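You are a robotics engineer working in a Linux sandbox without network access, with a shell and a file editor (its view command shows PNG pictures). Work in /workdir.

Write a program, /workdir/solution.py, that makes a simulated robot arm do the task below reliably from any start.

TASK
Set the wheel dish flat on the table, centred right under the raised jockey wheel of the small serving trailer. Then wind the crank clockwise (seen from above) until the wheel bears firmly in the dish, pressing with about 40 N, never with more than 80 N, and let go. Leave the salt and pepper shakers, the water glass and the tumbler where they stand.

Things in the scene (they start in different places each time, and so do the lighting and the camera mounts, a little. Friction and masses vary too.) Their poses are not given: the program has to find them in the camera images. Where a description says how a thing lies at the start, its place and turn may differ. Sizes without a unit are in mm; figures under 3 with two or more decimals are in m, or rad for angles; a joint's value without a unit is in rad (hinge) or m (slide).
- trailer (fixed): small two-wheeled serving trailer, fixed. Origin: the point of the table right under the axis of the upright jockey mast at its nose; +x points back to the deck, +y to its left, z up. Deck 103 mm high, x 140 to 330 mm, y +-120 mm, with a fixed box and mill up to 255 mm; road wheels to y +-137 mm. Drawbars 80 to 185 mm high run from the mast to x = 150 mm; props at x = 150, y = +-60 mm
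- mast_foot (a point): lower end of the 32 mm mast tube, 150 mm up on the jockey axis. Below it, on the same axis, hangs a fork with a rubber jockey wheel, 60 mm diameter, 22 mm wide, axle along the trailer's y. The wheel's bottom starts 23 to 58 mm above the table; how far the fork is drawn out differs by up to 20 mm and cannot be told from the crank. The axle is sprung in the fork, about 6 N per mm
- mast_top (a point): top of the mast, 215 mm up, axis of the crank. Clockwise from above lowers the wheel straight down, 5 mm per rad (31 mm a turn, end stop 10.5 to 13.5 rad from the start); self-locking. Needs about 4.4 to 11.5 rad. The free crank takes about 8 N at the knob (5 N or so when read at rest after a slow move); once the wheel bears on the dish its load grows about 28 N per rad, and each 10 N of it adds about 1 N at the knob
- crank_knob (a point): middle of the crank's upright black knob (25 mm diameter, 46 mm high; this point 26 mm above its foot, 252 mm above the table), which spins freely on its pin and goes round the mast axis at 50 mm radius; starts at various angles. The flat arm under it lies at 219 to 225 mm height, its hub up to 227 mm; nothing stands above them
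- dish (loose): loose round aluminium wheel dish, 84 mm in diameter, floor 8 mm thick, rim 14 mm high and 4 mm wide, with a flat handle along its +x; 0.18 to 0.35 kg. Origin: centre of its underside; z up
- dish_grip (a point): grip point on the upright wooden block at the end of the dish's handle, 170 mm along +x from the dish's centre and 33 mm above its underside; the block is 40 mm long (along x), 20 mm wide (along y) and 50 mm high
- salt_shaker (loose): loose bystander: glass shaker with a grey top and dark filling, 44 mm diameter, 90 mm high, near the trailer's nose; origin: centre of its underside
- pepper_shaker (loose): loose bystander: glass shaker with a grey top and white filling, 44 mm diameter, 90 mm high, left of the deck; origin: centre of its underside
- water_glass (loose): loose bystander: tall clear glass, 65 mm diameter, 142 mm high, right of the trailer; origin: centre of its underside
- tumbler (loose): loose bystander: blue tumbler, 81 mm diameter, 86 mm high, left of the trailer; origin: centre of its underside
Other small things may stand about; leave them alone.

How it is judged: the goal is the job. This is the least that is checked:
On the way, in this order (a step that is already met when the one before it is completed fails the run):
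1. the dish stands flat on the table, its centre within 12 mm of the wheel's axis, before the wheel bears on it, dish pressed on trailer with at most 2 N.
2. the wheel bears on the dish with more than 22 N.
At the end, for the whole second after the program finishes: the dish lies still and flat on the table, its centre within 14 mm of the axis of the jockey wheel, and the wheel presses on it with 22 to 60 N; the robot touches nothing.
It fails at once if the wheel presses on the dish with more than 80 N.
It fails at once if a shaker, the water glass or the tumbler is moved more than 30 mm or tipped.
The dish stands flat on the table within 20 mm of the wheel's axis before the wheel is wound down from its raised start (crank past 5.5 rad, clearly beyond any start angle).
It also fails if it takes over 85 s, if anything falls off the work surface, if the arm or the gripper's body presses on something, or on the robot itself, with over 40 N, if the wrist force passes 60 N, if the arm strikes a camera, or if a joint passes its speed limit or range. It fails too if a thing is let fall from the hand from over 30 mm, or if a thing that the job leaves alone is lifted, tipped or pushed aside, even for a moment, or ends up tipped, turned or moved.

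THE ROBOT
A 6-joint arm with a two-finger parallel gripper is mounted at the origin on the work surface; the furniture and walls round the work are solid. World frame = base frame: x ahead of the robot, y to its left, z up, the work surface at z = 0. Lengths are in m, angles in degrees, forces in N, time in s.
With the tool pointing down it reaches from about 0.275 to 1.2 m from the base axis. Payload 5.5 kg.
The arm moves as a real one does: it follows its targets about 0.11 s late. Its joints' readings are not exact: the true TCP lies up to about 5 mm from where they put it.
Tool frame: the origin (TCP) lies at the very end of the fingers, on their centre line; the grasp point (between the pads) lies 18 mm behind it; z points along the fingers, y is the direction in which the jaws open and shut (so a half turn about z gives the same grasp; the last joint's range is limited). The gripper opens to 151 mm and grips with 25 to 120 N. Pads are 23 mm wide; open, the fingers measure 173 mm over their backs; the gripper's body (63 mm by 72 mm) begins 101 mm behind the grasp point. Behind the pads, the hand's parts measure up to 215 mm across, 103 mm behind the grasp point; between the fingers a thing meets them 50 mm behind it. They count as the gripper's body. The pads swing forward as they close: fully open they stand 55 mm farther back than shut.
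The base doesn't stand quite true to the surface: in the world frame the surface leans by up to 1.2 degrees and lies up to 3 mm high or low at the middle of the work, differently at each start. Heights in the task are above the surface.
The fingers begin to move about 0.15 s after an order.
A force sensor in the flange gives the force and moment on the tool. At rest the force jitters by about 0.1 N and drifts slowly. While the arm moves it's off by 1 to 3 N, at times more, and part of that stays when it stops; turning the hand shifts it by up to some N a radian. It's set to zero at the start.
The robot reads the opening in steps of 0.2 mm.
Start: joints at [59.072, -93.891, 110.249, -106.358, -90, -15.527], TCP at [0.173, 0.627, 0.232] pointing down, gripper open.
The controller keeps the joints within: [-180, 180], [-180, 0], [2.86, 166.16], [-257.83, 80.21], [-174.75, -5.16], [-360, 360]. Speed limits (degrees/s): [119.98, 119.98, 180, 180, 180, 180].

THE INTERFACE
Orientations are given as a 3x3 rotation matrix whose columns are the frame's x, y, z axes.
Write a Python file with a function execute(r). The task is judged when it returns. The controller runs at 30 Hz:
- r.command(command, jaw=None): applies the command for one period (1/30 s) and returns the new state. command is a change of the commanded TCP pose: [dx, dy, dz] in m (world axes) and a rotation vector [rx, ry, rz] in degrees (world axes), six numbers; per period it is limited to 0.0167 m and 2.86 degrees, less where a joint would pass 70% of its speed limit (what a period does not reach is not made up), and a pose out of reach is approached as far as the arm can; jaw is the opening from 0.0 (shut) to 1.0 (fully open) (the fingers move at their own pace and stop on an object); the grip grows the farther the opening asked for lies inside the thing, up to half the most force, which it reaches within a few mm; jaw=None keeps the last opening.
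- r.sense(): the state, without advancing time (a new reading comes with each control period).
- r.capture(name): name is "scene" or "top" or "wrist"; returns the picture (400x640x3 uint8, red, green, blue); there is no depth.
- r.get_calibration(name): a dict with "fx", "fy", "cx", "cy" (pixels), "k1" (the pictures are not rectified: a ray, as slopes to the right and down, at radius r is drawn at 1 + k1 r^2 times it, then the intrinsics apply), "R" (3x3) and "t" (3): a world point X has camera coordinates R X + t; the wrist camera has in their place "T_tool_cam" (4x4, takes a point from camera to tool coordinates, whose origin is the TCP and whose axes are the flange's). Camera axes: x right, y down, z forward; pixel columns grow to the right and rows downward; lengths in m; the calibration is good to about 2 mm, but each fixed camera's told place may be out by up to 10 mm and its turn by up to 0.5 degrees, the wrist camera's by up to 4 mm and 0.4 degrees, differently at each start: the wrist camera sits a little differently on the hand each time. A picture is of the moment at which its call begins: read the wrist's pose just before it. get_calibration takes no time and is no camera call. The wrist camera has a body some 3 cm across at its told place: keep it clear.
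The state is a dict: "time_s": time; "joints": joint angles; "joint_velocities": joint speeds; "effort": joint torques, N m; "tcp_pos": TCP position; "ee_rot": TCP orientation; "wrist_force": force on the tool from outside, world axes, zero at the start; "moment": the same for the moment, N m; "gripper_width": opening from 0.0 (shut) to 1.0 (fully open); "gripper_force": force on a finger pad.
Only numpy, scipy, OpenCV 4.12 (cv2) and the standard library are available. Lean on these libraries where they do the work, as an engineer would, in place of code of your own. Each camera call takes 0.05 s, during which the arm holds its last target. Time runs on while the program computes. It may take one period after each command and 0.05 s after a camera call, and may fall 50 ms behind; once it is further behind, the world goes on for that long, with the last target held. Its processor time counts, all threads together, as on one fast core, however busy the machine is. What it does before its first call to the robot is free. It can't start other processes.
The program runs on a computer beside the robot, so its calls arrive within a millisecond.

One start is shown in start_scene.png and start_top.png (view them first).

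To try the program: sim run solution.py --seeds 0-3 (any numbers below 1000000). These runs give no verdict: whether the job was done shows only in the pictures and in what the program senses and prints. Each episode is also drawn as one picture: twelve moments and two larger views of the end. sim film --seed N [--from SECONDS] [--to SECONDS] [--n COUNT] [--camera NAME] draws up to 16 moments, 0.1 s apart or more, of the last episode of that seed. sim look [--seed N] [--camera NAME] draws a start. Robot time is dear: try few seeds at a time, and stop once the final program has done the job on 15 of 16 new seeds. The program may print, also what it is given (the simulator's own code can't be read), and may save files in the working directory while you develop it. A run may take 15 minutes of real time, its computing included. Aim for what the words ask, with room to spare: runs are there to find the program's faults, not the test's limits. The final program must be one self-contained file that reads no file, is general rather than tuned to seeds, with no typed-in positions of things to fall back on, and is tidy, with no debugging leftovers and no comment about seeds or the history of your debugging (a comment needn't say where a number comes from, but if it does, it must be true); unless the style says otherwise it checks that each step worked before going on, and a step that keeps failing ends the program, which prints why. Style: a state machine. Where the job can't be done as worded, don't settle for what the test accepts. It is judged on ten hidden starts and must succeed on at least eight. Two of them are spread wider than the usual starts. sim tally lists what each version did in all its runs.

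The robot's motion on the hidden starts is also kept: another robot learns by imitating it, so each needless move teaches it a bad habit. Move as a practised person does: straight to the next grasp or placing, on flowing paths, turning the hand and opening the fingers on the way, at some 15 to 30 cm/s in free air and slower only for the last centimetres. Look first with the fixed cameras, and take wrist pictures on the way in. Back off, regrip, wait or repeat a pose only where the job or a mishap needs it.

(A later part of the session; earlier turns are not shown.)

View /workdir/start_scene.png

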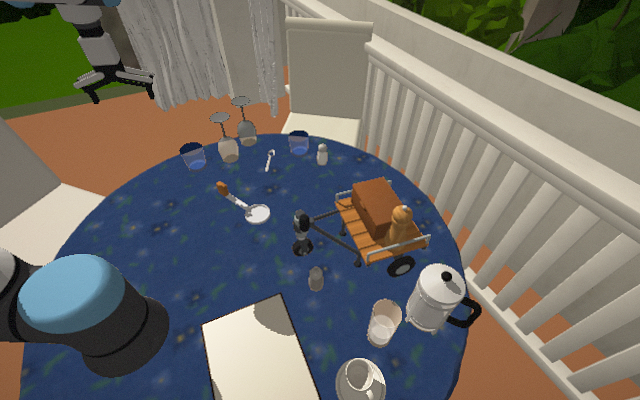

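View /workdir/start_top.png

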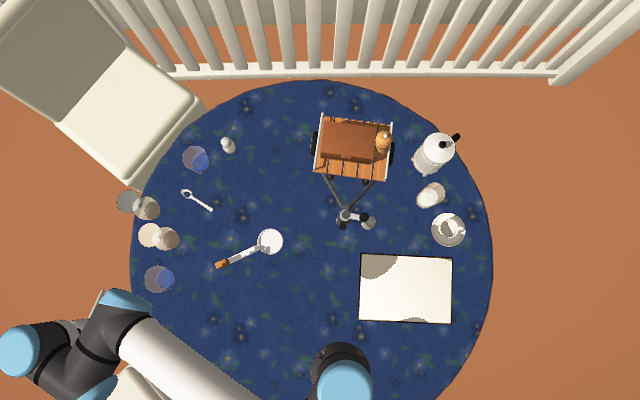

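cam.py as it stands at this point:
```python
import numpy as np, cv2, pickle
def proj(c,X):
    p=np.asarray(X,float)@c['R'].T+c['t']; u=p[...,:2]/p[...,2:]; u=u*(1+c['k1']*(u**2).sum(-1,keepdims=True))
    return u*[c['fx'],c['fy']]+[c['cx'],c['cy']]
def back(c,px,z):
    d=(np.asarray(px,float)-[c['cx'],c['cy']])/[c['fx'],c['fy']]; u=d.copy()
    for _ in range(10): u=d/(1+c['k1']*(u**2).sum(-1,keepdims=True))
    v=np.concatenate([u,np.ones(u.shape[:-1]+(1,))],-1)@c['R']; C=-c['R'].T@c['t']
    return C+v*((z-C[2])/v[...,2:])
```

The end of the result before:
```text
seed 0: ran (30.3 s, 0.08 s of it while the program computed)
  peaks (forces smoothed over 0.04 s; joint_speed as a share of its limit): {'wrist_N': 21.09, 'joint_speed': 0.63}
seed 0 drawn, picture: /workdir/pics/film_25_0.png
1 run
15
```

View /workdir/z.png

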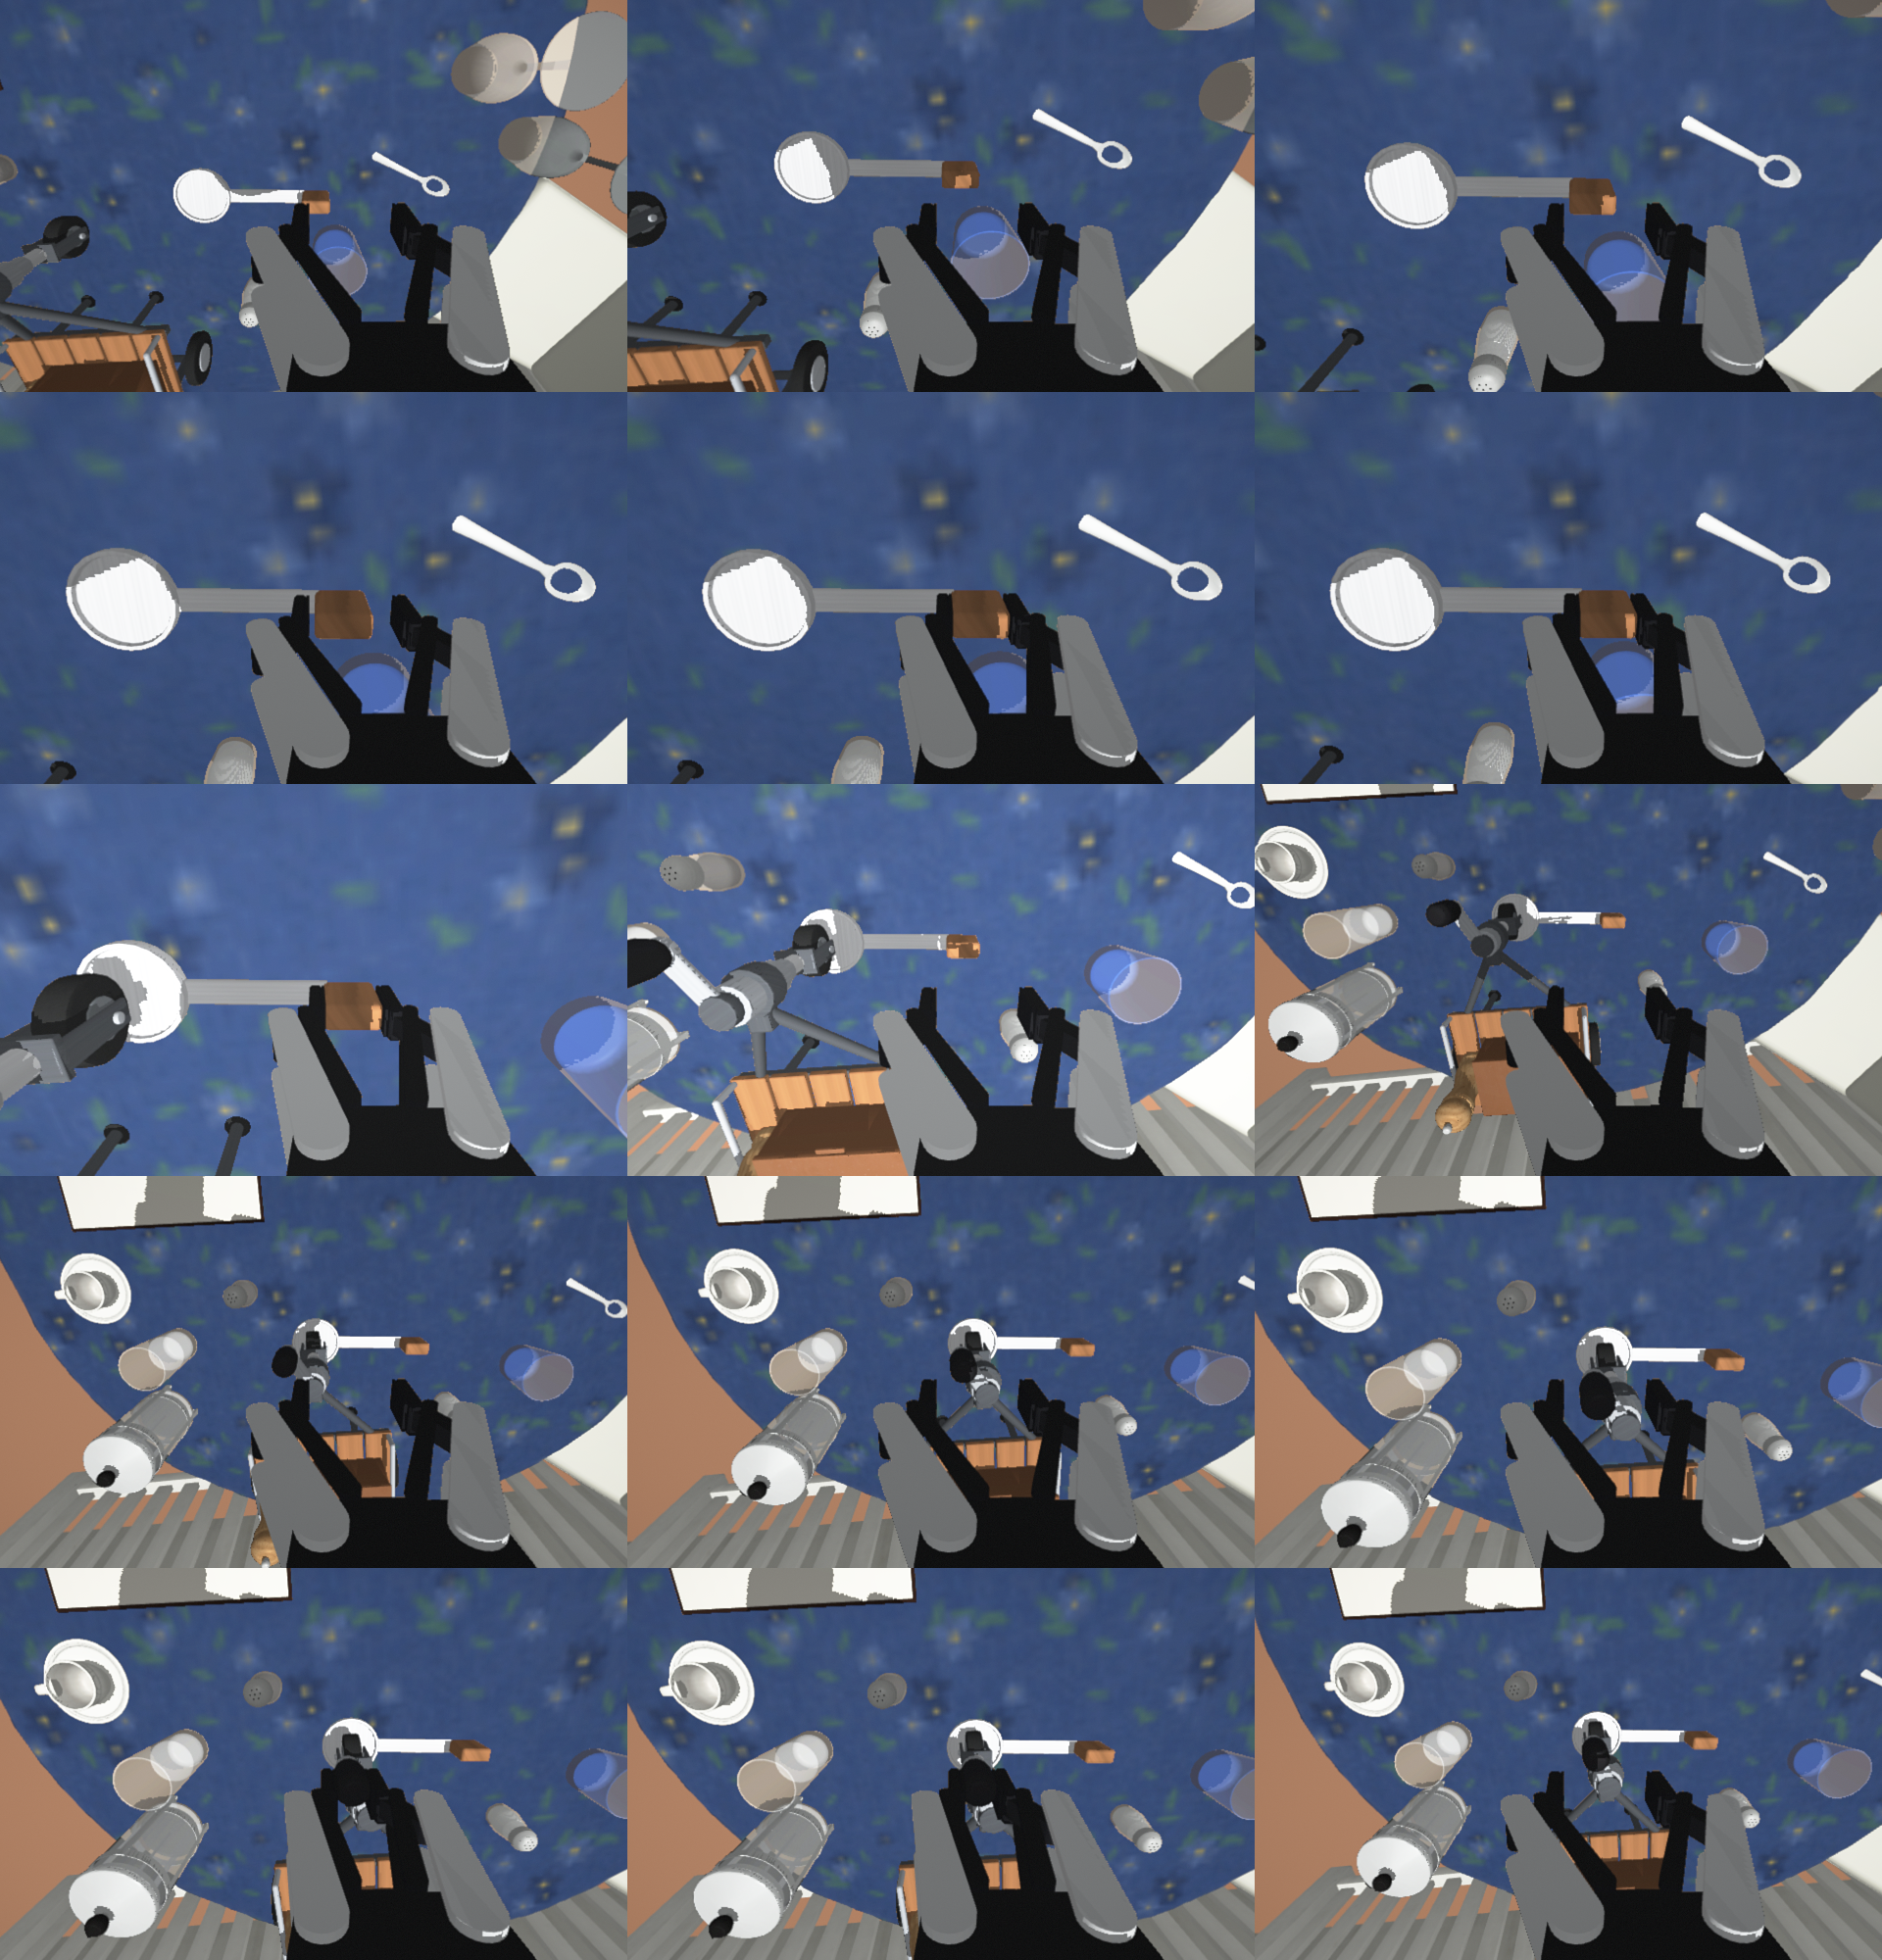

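```bash
cd /workdir; cat > plot.py <<'E'
import numpy as np, cv2
COL=[(200,0,0),(0,140,0),(0,0,220),(0,0,0),(180,0,180),(0,160,200)]
def panel(x,ys,W=1600,H=300,yl=None,title=''):
    im=np.full((H,W,3),255,np.uint8); x=np.asarray(x); ys=[np.asarray(y) for y in ys]
    lo,hi=yl or (min(y.min() for y in ys),max(y.max() for y in ys)); x0,x1=x.min(),x.max()
    def tk(a,b,n):
        s=10**np.floor(np.log10((b-a)/n)); s*=[k for k in(1,2,5,10) if (b-a)/(s*k)<=n][0]; return np.arange(np.ceil(a/s)*s,b,s)
    X=lambda v:40+(v-x0)/(x1-x0)*(W-45); Y=lambda v:H-15-(v-lo)/(hi-lo+1e-9)*(H-20)
    for v in tk(lo,hi+1e-9,10): cv2.line(im,(40,int(Y(v))),(W,int(Y(v))),(220,)*3); cv2.putText(im,'%g'%round(v,4),(0,int(Y(v))+4),0,.4,(0,0,0))
    for v in tk(x0,x1,30): cv2.line(im,(int(X(v)),0),(int(X(v)),H),(220,)*3); cv2.putText(im,'%g'%round(v,4),(int(X(v)),H-2),0,.4,(0,0,0))
    for y,c in zip(ys,COL): cv2.polylines(im,[np.int32(np.c_[X(x),Y(y)])],0,c,1,cv2.LINE_AA)
    cv2.putText(im,title,(50,15),0,.5,(0,0,0)); return im
E
python3 -c "
from cam import *; from plot import *
L,P,C=pickle.load(open('d/ex1.pkl','rb'))
g=lambda k,L=L:np.array([l[k] for l in L])
t=g('time_s');F=g('wrist_force');Mo=g('moment');tag=g('tag')
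for k in dict.fromkeys(tag): i=np.where(tag==k)[0]; print(k,t[i[0]].round(2),L[i[-1]]['tcp_pos'].round(4),L[i[-1]]['cmd'].round(4),F[i[-1]].round(2),Mo[i[-1]].round(3),round(L[i[-1]]['gripper_width']*151,1),L[i[-1]]['gripper_force'])
o=[panel(t,F.T,title='F'),panel(t,Mo.T,title='M'),panel(t,[g('gripper_width')*151,g('gripper_force')],H=200)]
i=tag=='crank';p=g('tcp_pos')[i]
A=np.c_[2*p[:,:2],np.ones(len(p))];s=np.linalg.lstsq(A,(p[:,:2]**2).sum(1))[0];c=s[:2];print(c,np.sqrt(s[2]+c@c))
f=F[i]-F[tag=='knob'][0];an=np.unwrap(np.arctan2(*(p[:,:2]-c).T[::-1]));e=np.c_[np.cos(an),np.sin(an)];tt=np.c_[e[:,1],-e[:,0]]
o.append(panel(an[0]-an,[-(f[:,:2]*tt).sum(1),(f[:,:2]*e).sum(1),f[:,2]],H=450,title='tan rad z'))
o.append(panel(an[0]-an,[np.hypot(*(p[:,:2]-c).T)*1e3-50,(p[:,2]-p[0,2])*1e3],H=200,title='r z'))
cv2.imwrite('z.png',np.vstack(o))
"
```

View /workdir/z.png

```text
app 0.03 [0.5844 0.334  0.024 ] [0.5845 0.334  0.024 ] [-10.64  -8.29   0.  ] [-0.284  0.353 -0.06 ] 60.4 0.0
close 5.8 [0.5851 0.3341 0.0245] [0.5845 0.334  0.024 ] [-10.16  -8.43   5.09] [-0.232  0.204 -0.011] 38.3 62.04768540186706
lift 6.95 [0.5843 0.334  0.0438] [0.5845 0.334  0.044 ] [-10.3   -8.    -3.23] [ 0.043  0.307 -0.06 ] 38.3 61.19768740139989
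carry 8.13 [0.6153 0.2359 0.0438] [0.616  0.2344 0.044 ] [-10.73  -8.93  -2.96] [-0.131  0.268 -0.056] 38.3 61.21531648524979
down 9.13 [0.6168 0.2345 0.0233] [0.616  0.2344 0.0224] [-14.56  -9.2   14.56] [-0.575  1.791 -0.133] 38.3 63.52312927632738
slide 11.37 [0.6057 0.1501 0.0243] [0.606  0.15   0.0239] [-11.03  -7.75  -2.57] [ 0.05   0.32  -0.071] 38.3 61.214182007206546
open 13.48 [0.606  0.15   0.0239] [0.606  0.15   0.0239] [-10.57  -8.4    0.14] [-0.3    0.372 -0.058] 60.4 0.0
up 14.25 [ 0.54  -0.041  0.242] [ 0.54  -0.041  0.242] [-10.81  -8.29  -0.14] [-0.322  0.37  -0.064] 60.4 0.0
knob 19.57 [ 0.5402 -0.0418  0.2433] [ 0.5393 -0.0414  0.242 ] [-10.67  -8.33  13.17] [-0.286  0.489 -0.065] 21.7 59.478916462976485
crank 20.83 [ 0.5405 -0.0427  0.2436] [ 0.5378 -0.0356  0.2427] [ -4.65 -21.42   2.32] [-5.357 -1.739 -0.013] 21.5 61.68528303838684
rest 26.5 [ 0.5387 -0.0369  0.2437] [ 0.5378 -0.0356  0.2427] [ -4.96 -21.6    2.04] [-5.412 -1.821 -0.008] 21.5 61.71964345470769
rel 27.27 [ 0.5379 -0.0356  0.3127] [ 0.5378 -0.0356  0.3127] [-10.56  -8.15  -0.08] [-0.288  0.36  -0.047] 60.4 0.0
[ 0.58751219 -0.02489625] 0.05040273235209771
```

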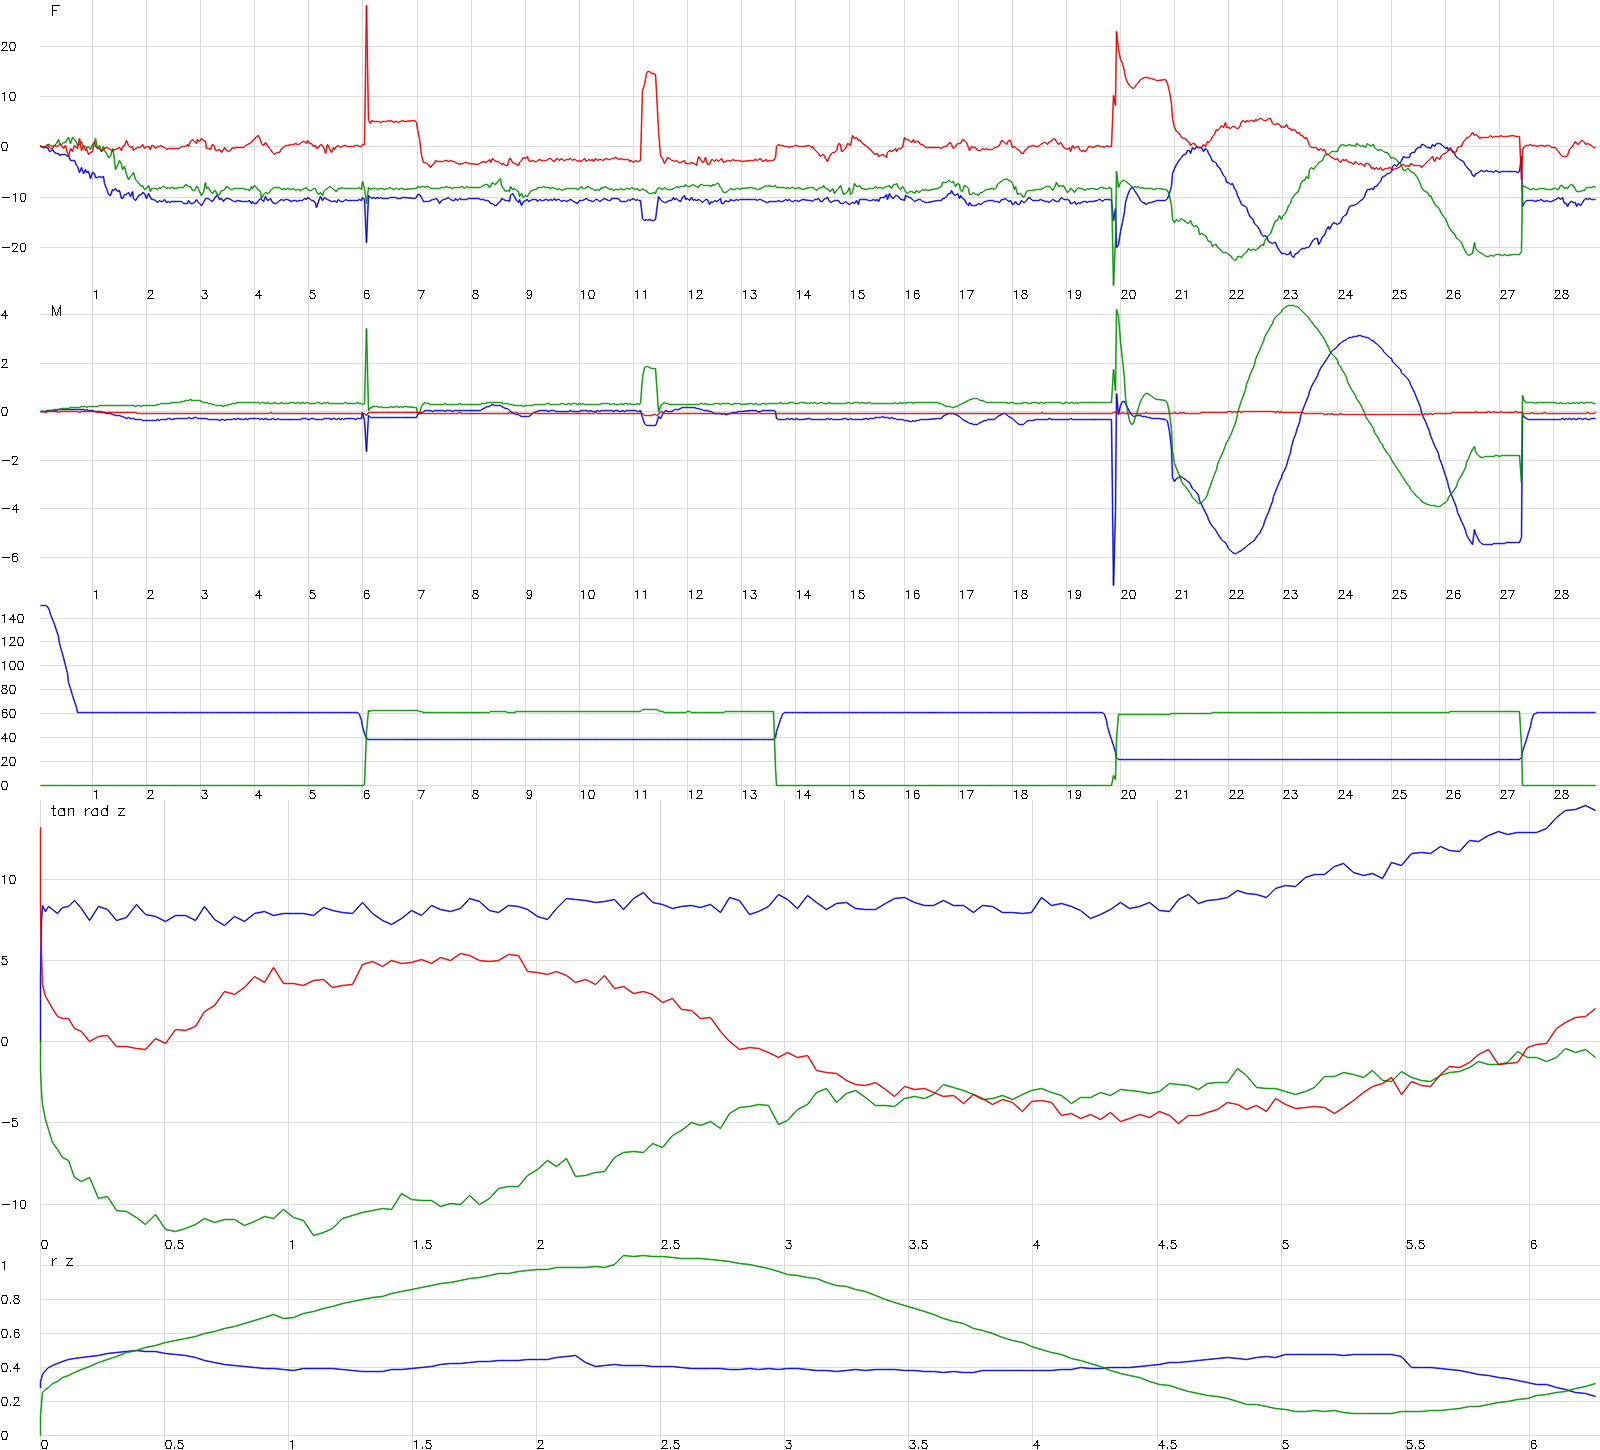

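```bash
cd /workdir; python3 -c "
from cam import *
L,P,C=pickle.load(open('d/ex1.pkl','rb'))
W=[p for p in P if p[1]=='wrist']
d=pickle.load(open('d/s0.pkl','rb'))
def z(im): 
    im=(255*(im[190:400,80:560]/255.)**.5).astype(np.uint8); im=cv2.resize(im,None,fx=2,fy=2,interpolation=cv2.INTER_CUBIC)
    for x in range(80,560,20): cv2.line(im,((x-80)*2,0),((x-80)*2,6),(255,255,0)); cv2.putText(im,str(x),((x-80)*2-10,16),0,.35,(255,255,0))
    for y in range(200,400,20): cv2.putText(im,'-%d'%y,(0,(y-190)*2+3),0,.35,(255,255,0))
    return im
o=[z(x) for x in (d['wrist'],W[3][3],W[6][3],W[12][3])]
S=[p for p in P if p[1]=='scene']
b=[cv2.resize((255*(S[i][3][y:y+120,x:x+160]/255.)**.6).astype(np.uint8),None,fx=6,fy=6,interpolation=cv2.INTER_CUBIC) for i,x,y in((0,220,80),(2,250,140))]
cv2.imwrite('z.png',np.vstack([np.hstack(o[:2]),np.hstack(o[2:]),np.hstack(b)])[:,:,::-1])
a=cv2.resize((255*(W[7][3][100:320,0:320]/255.)**.6).astype(np.uint8),None,fx=4,fy=4,interpolation=cv2.INTER_CUBIC)
b=cv2.resize((255*(W[6][3][130:350,0:320]/255.)**.6).astype(np.uint8),None,fx=4,fy=4,interpolation=cv2.INTER_CUBIC)
cv2.imwrite('z2.png',np.vstack([a,b])[:,:,::-1])
"
```

View /workdir/z.png

View /workdir/z2.png

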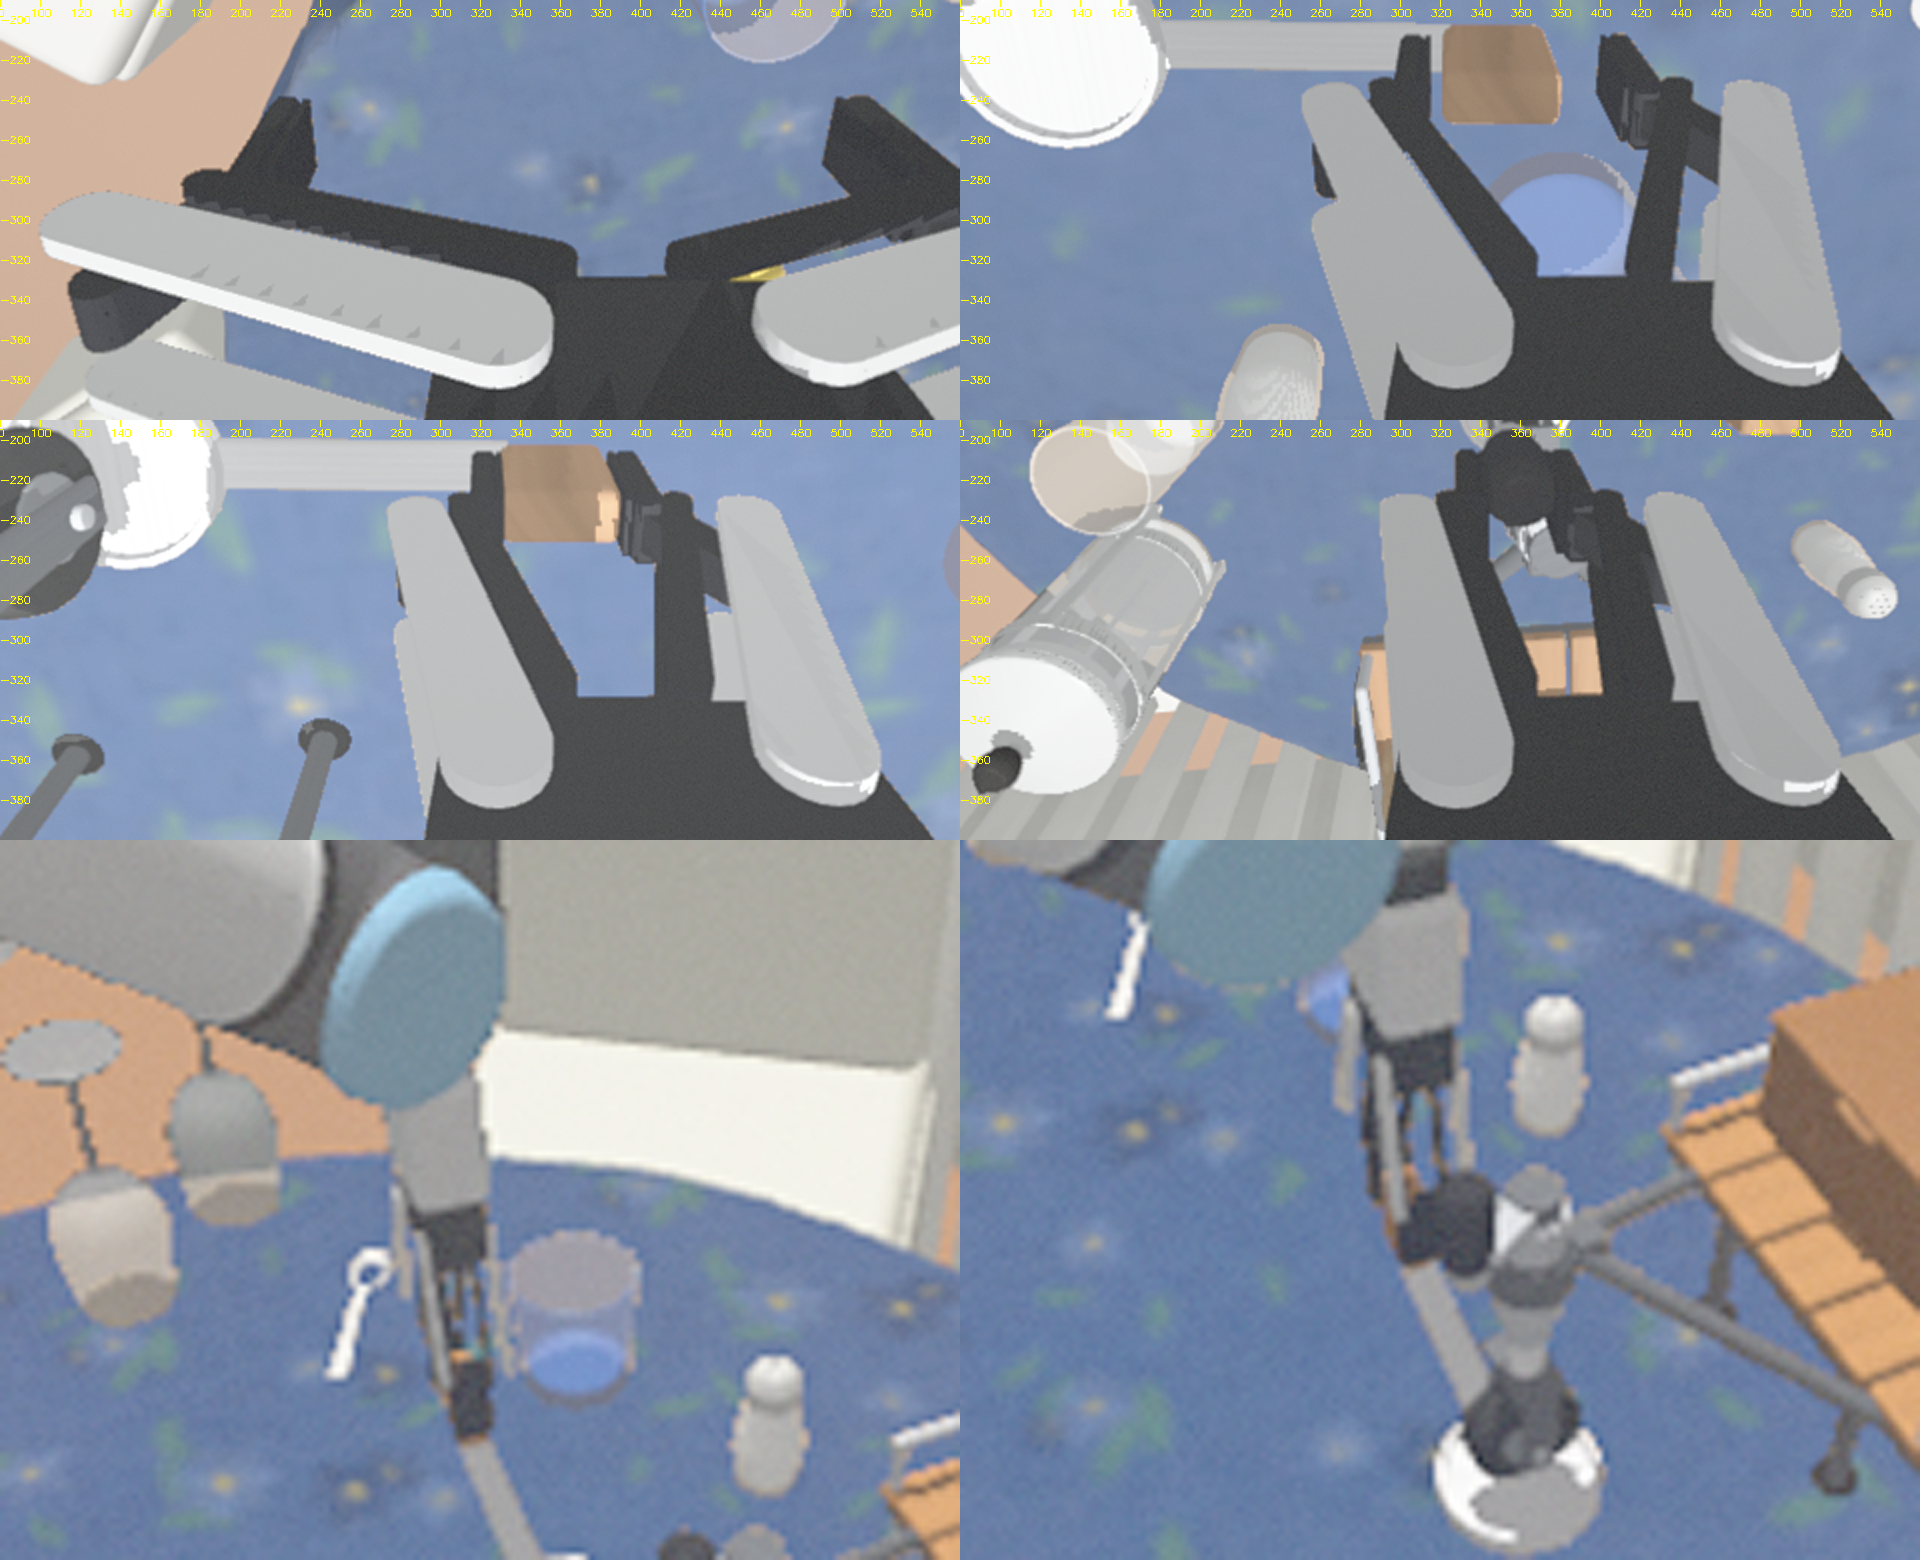

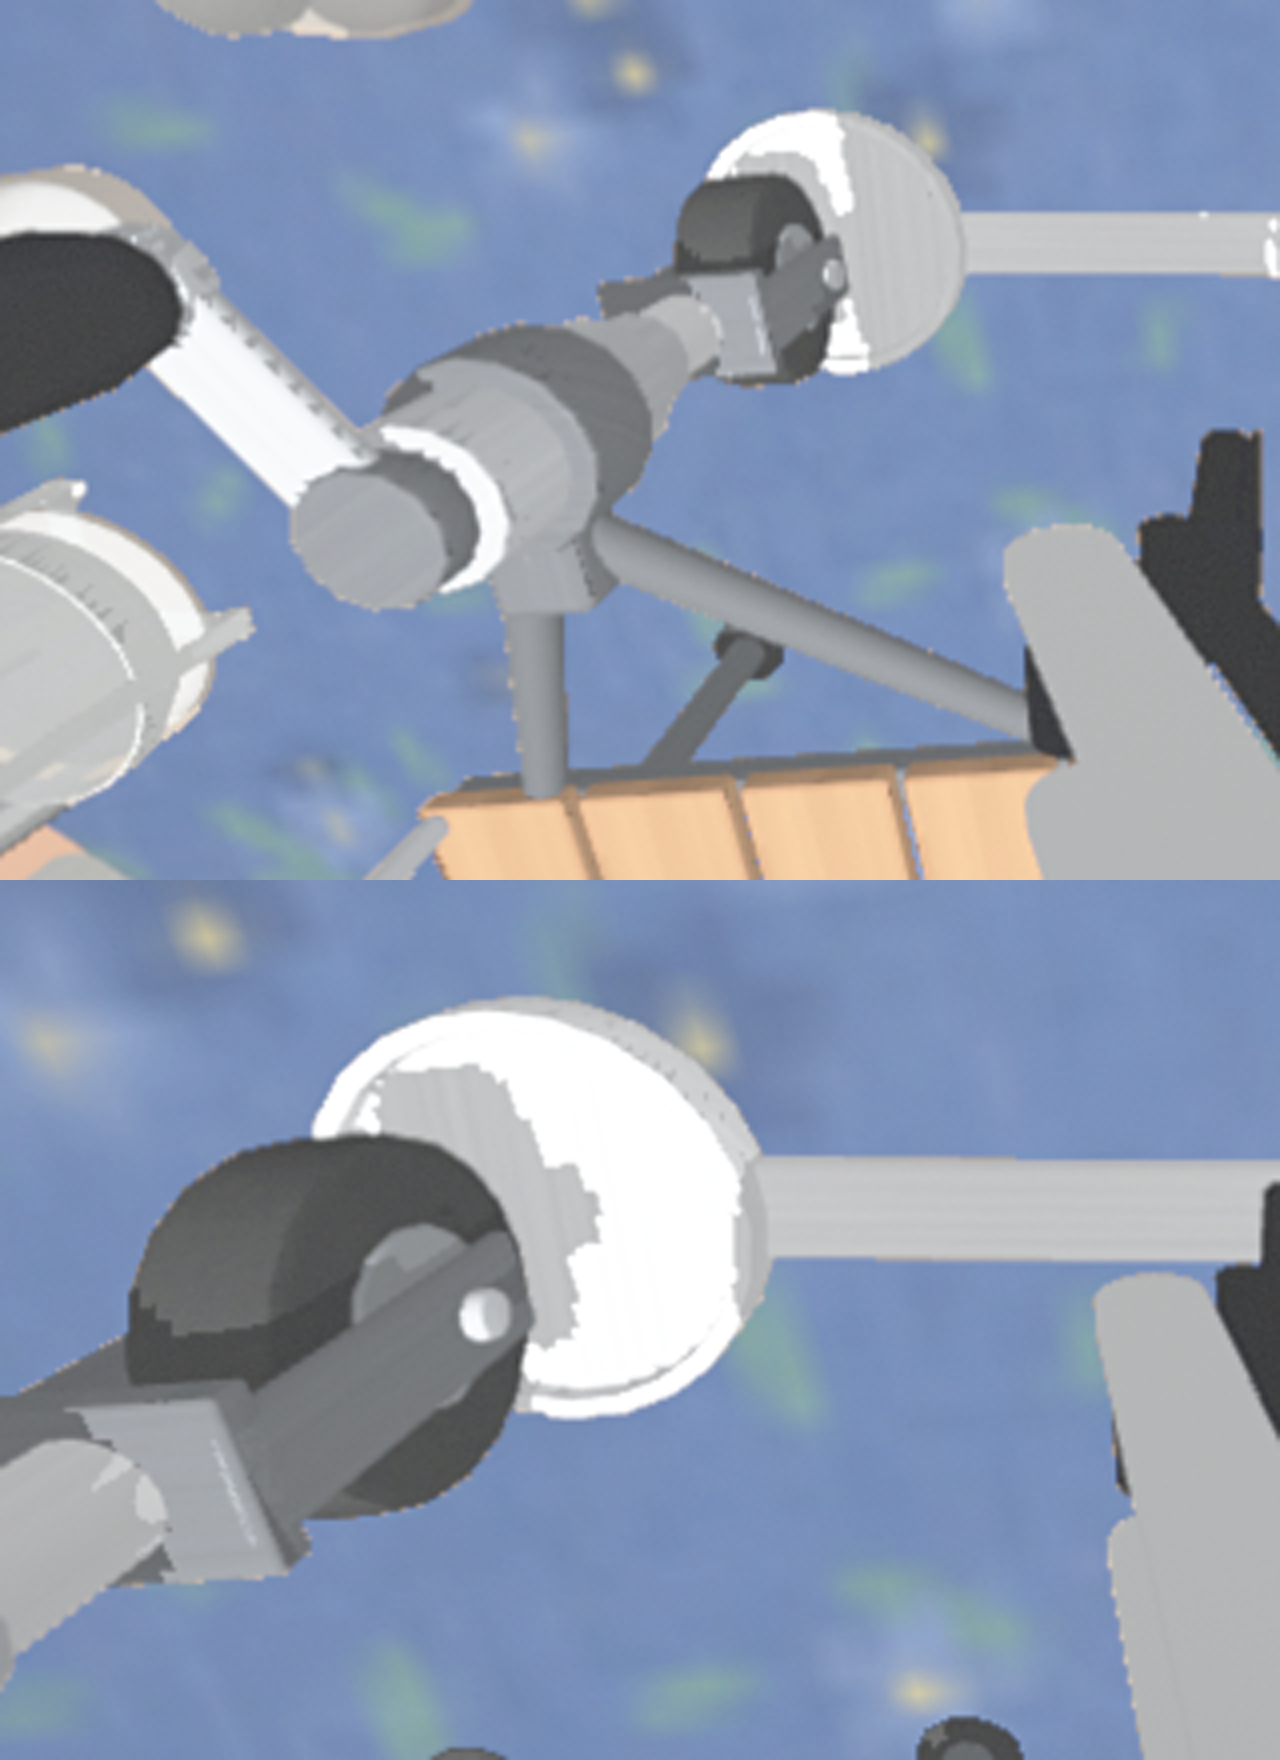

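```bash
cd /workdir; python3 -c "
import cv2,numpy as np
ims=[cv2.resize(cv2.imread(f'd/top_{s}.png')[115:215,180:300],None,fx=1.6,fy=1.6) for s in range(80)]
cv2.imwrite('z.png',np.vstack([np.hstack(ims[i*10:i*10+10]) for i in range(8)]))
"
python3 -c "
from cam import *; from plot import *
L,P,C=pickle.load(open('d/ex1.pkl','rb'))
g=lambda k,L=L:np.array([l[k] for l in L])
F=g('wrist_force');Mo=g('moment');tag=g('tag')
i=tag=='crank';p=g('tcp_pos')[i];c=np.array([ 0.58751219,-0.02489625])
f=F[i]-F[tag=='knob'][0];m=Mo[i]-Mo[tag=='knob'][0];an=np.unwrap(np.arctan2(*(p[:,:2]-c).T[::-1]));e=np.c_[np.cos(an),np.sin(an)];tt=np.c_[e[:,1],-e[:,0]]
fm=np.c_[-m[:,1],m[:,0]]/.385
cv2.imwrite('z2.png',panel(an[0]-an,[-(f[:,:2]*tt).sum(1),-(fm*tt).sum(1)],H=450,yl=(5,16)))
"
```

View /workdir/z.png

View /workdir/z2.png

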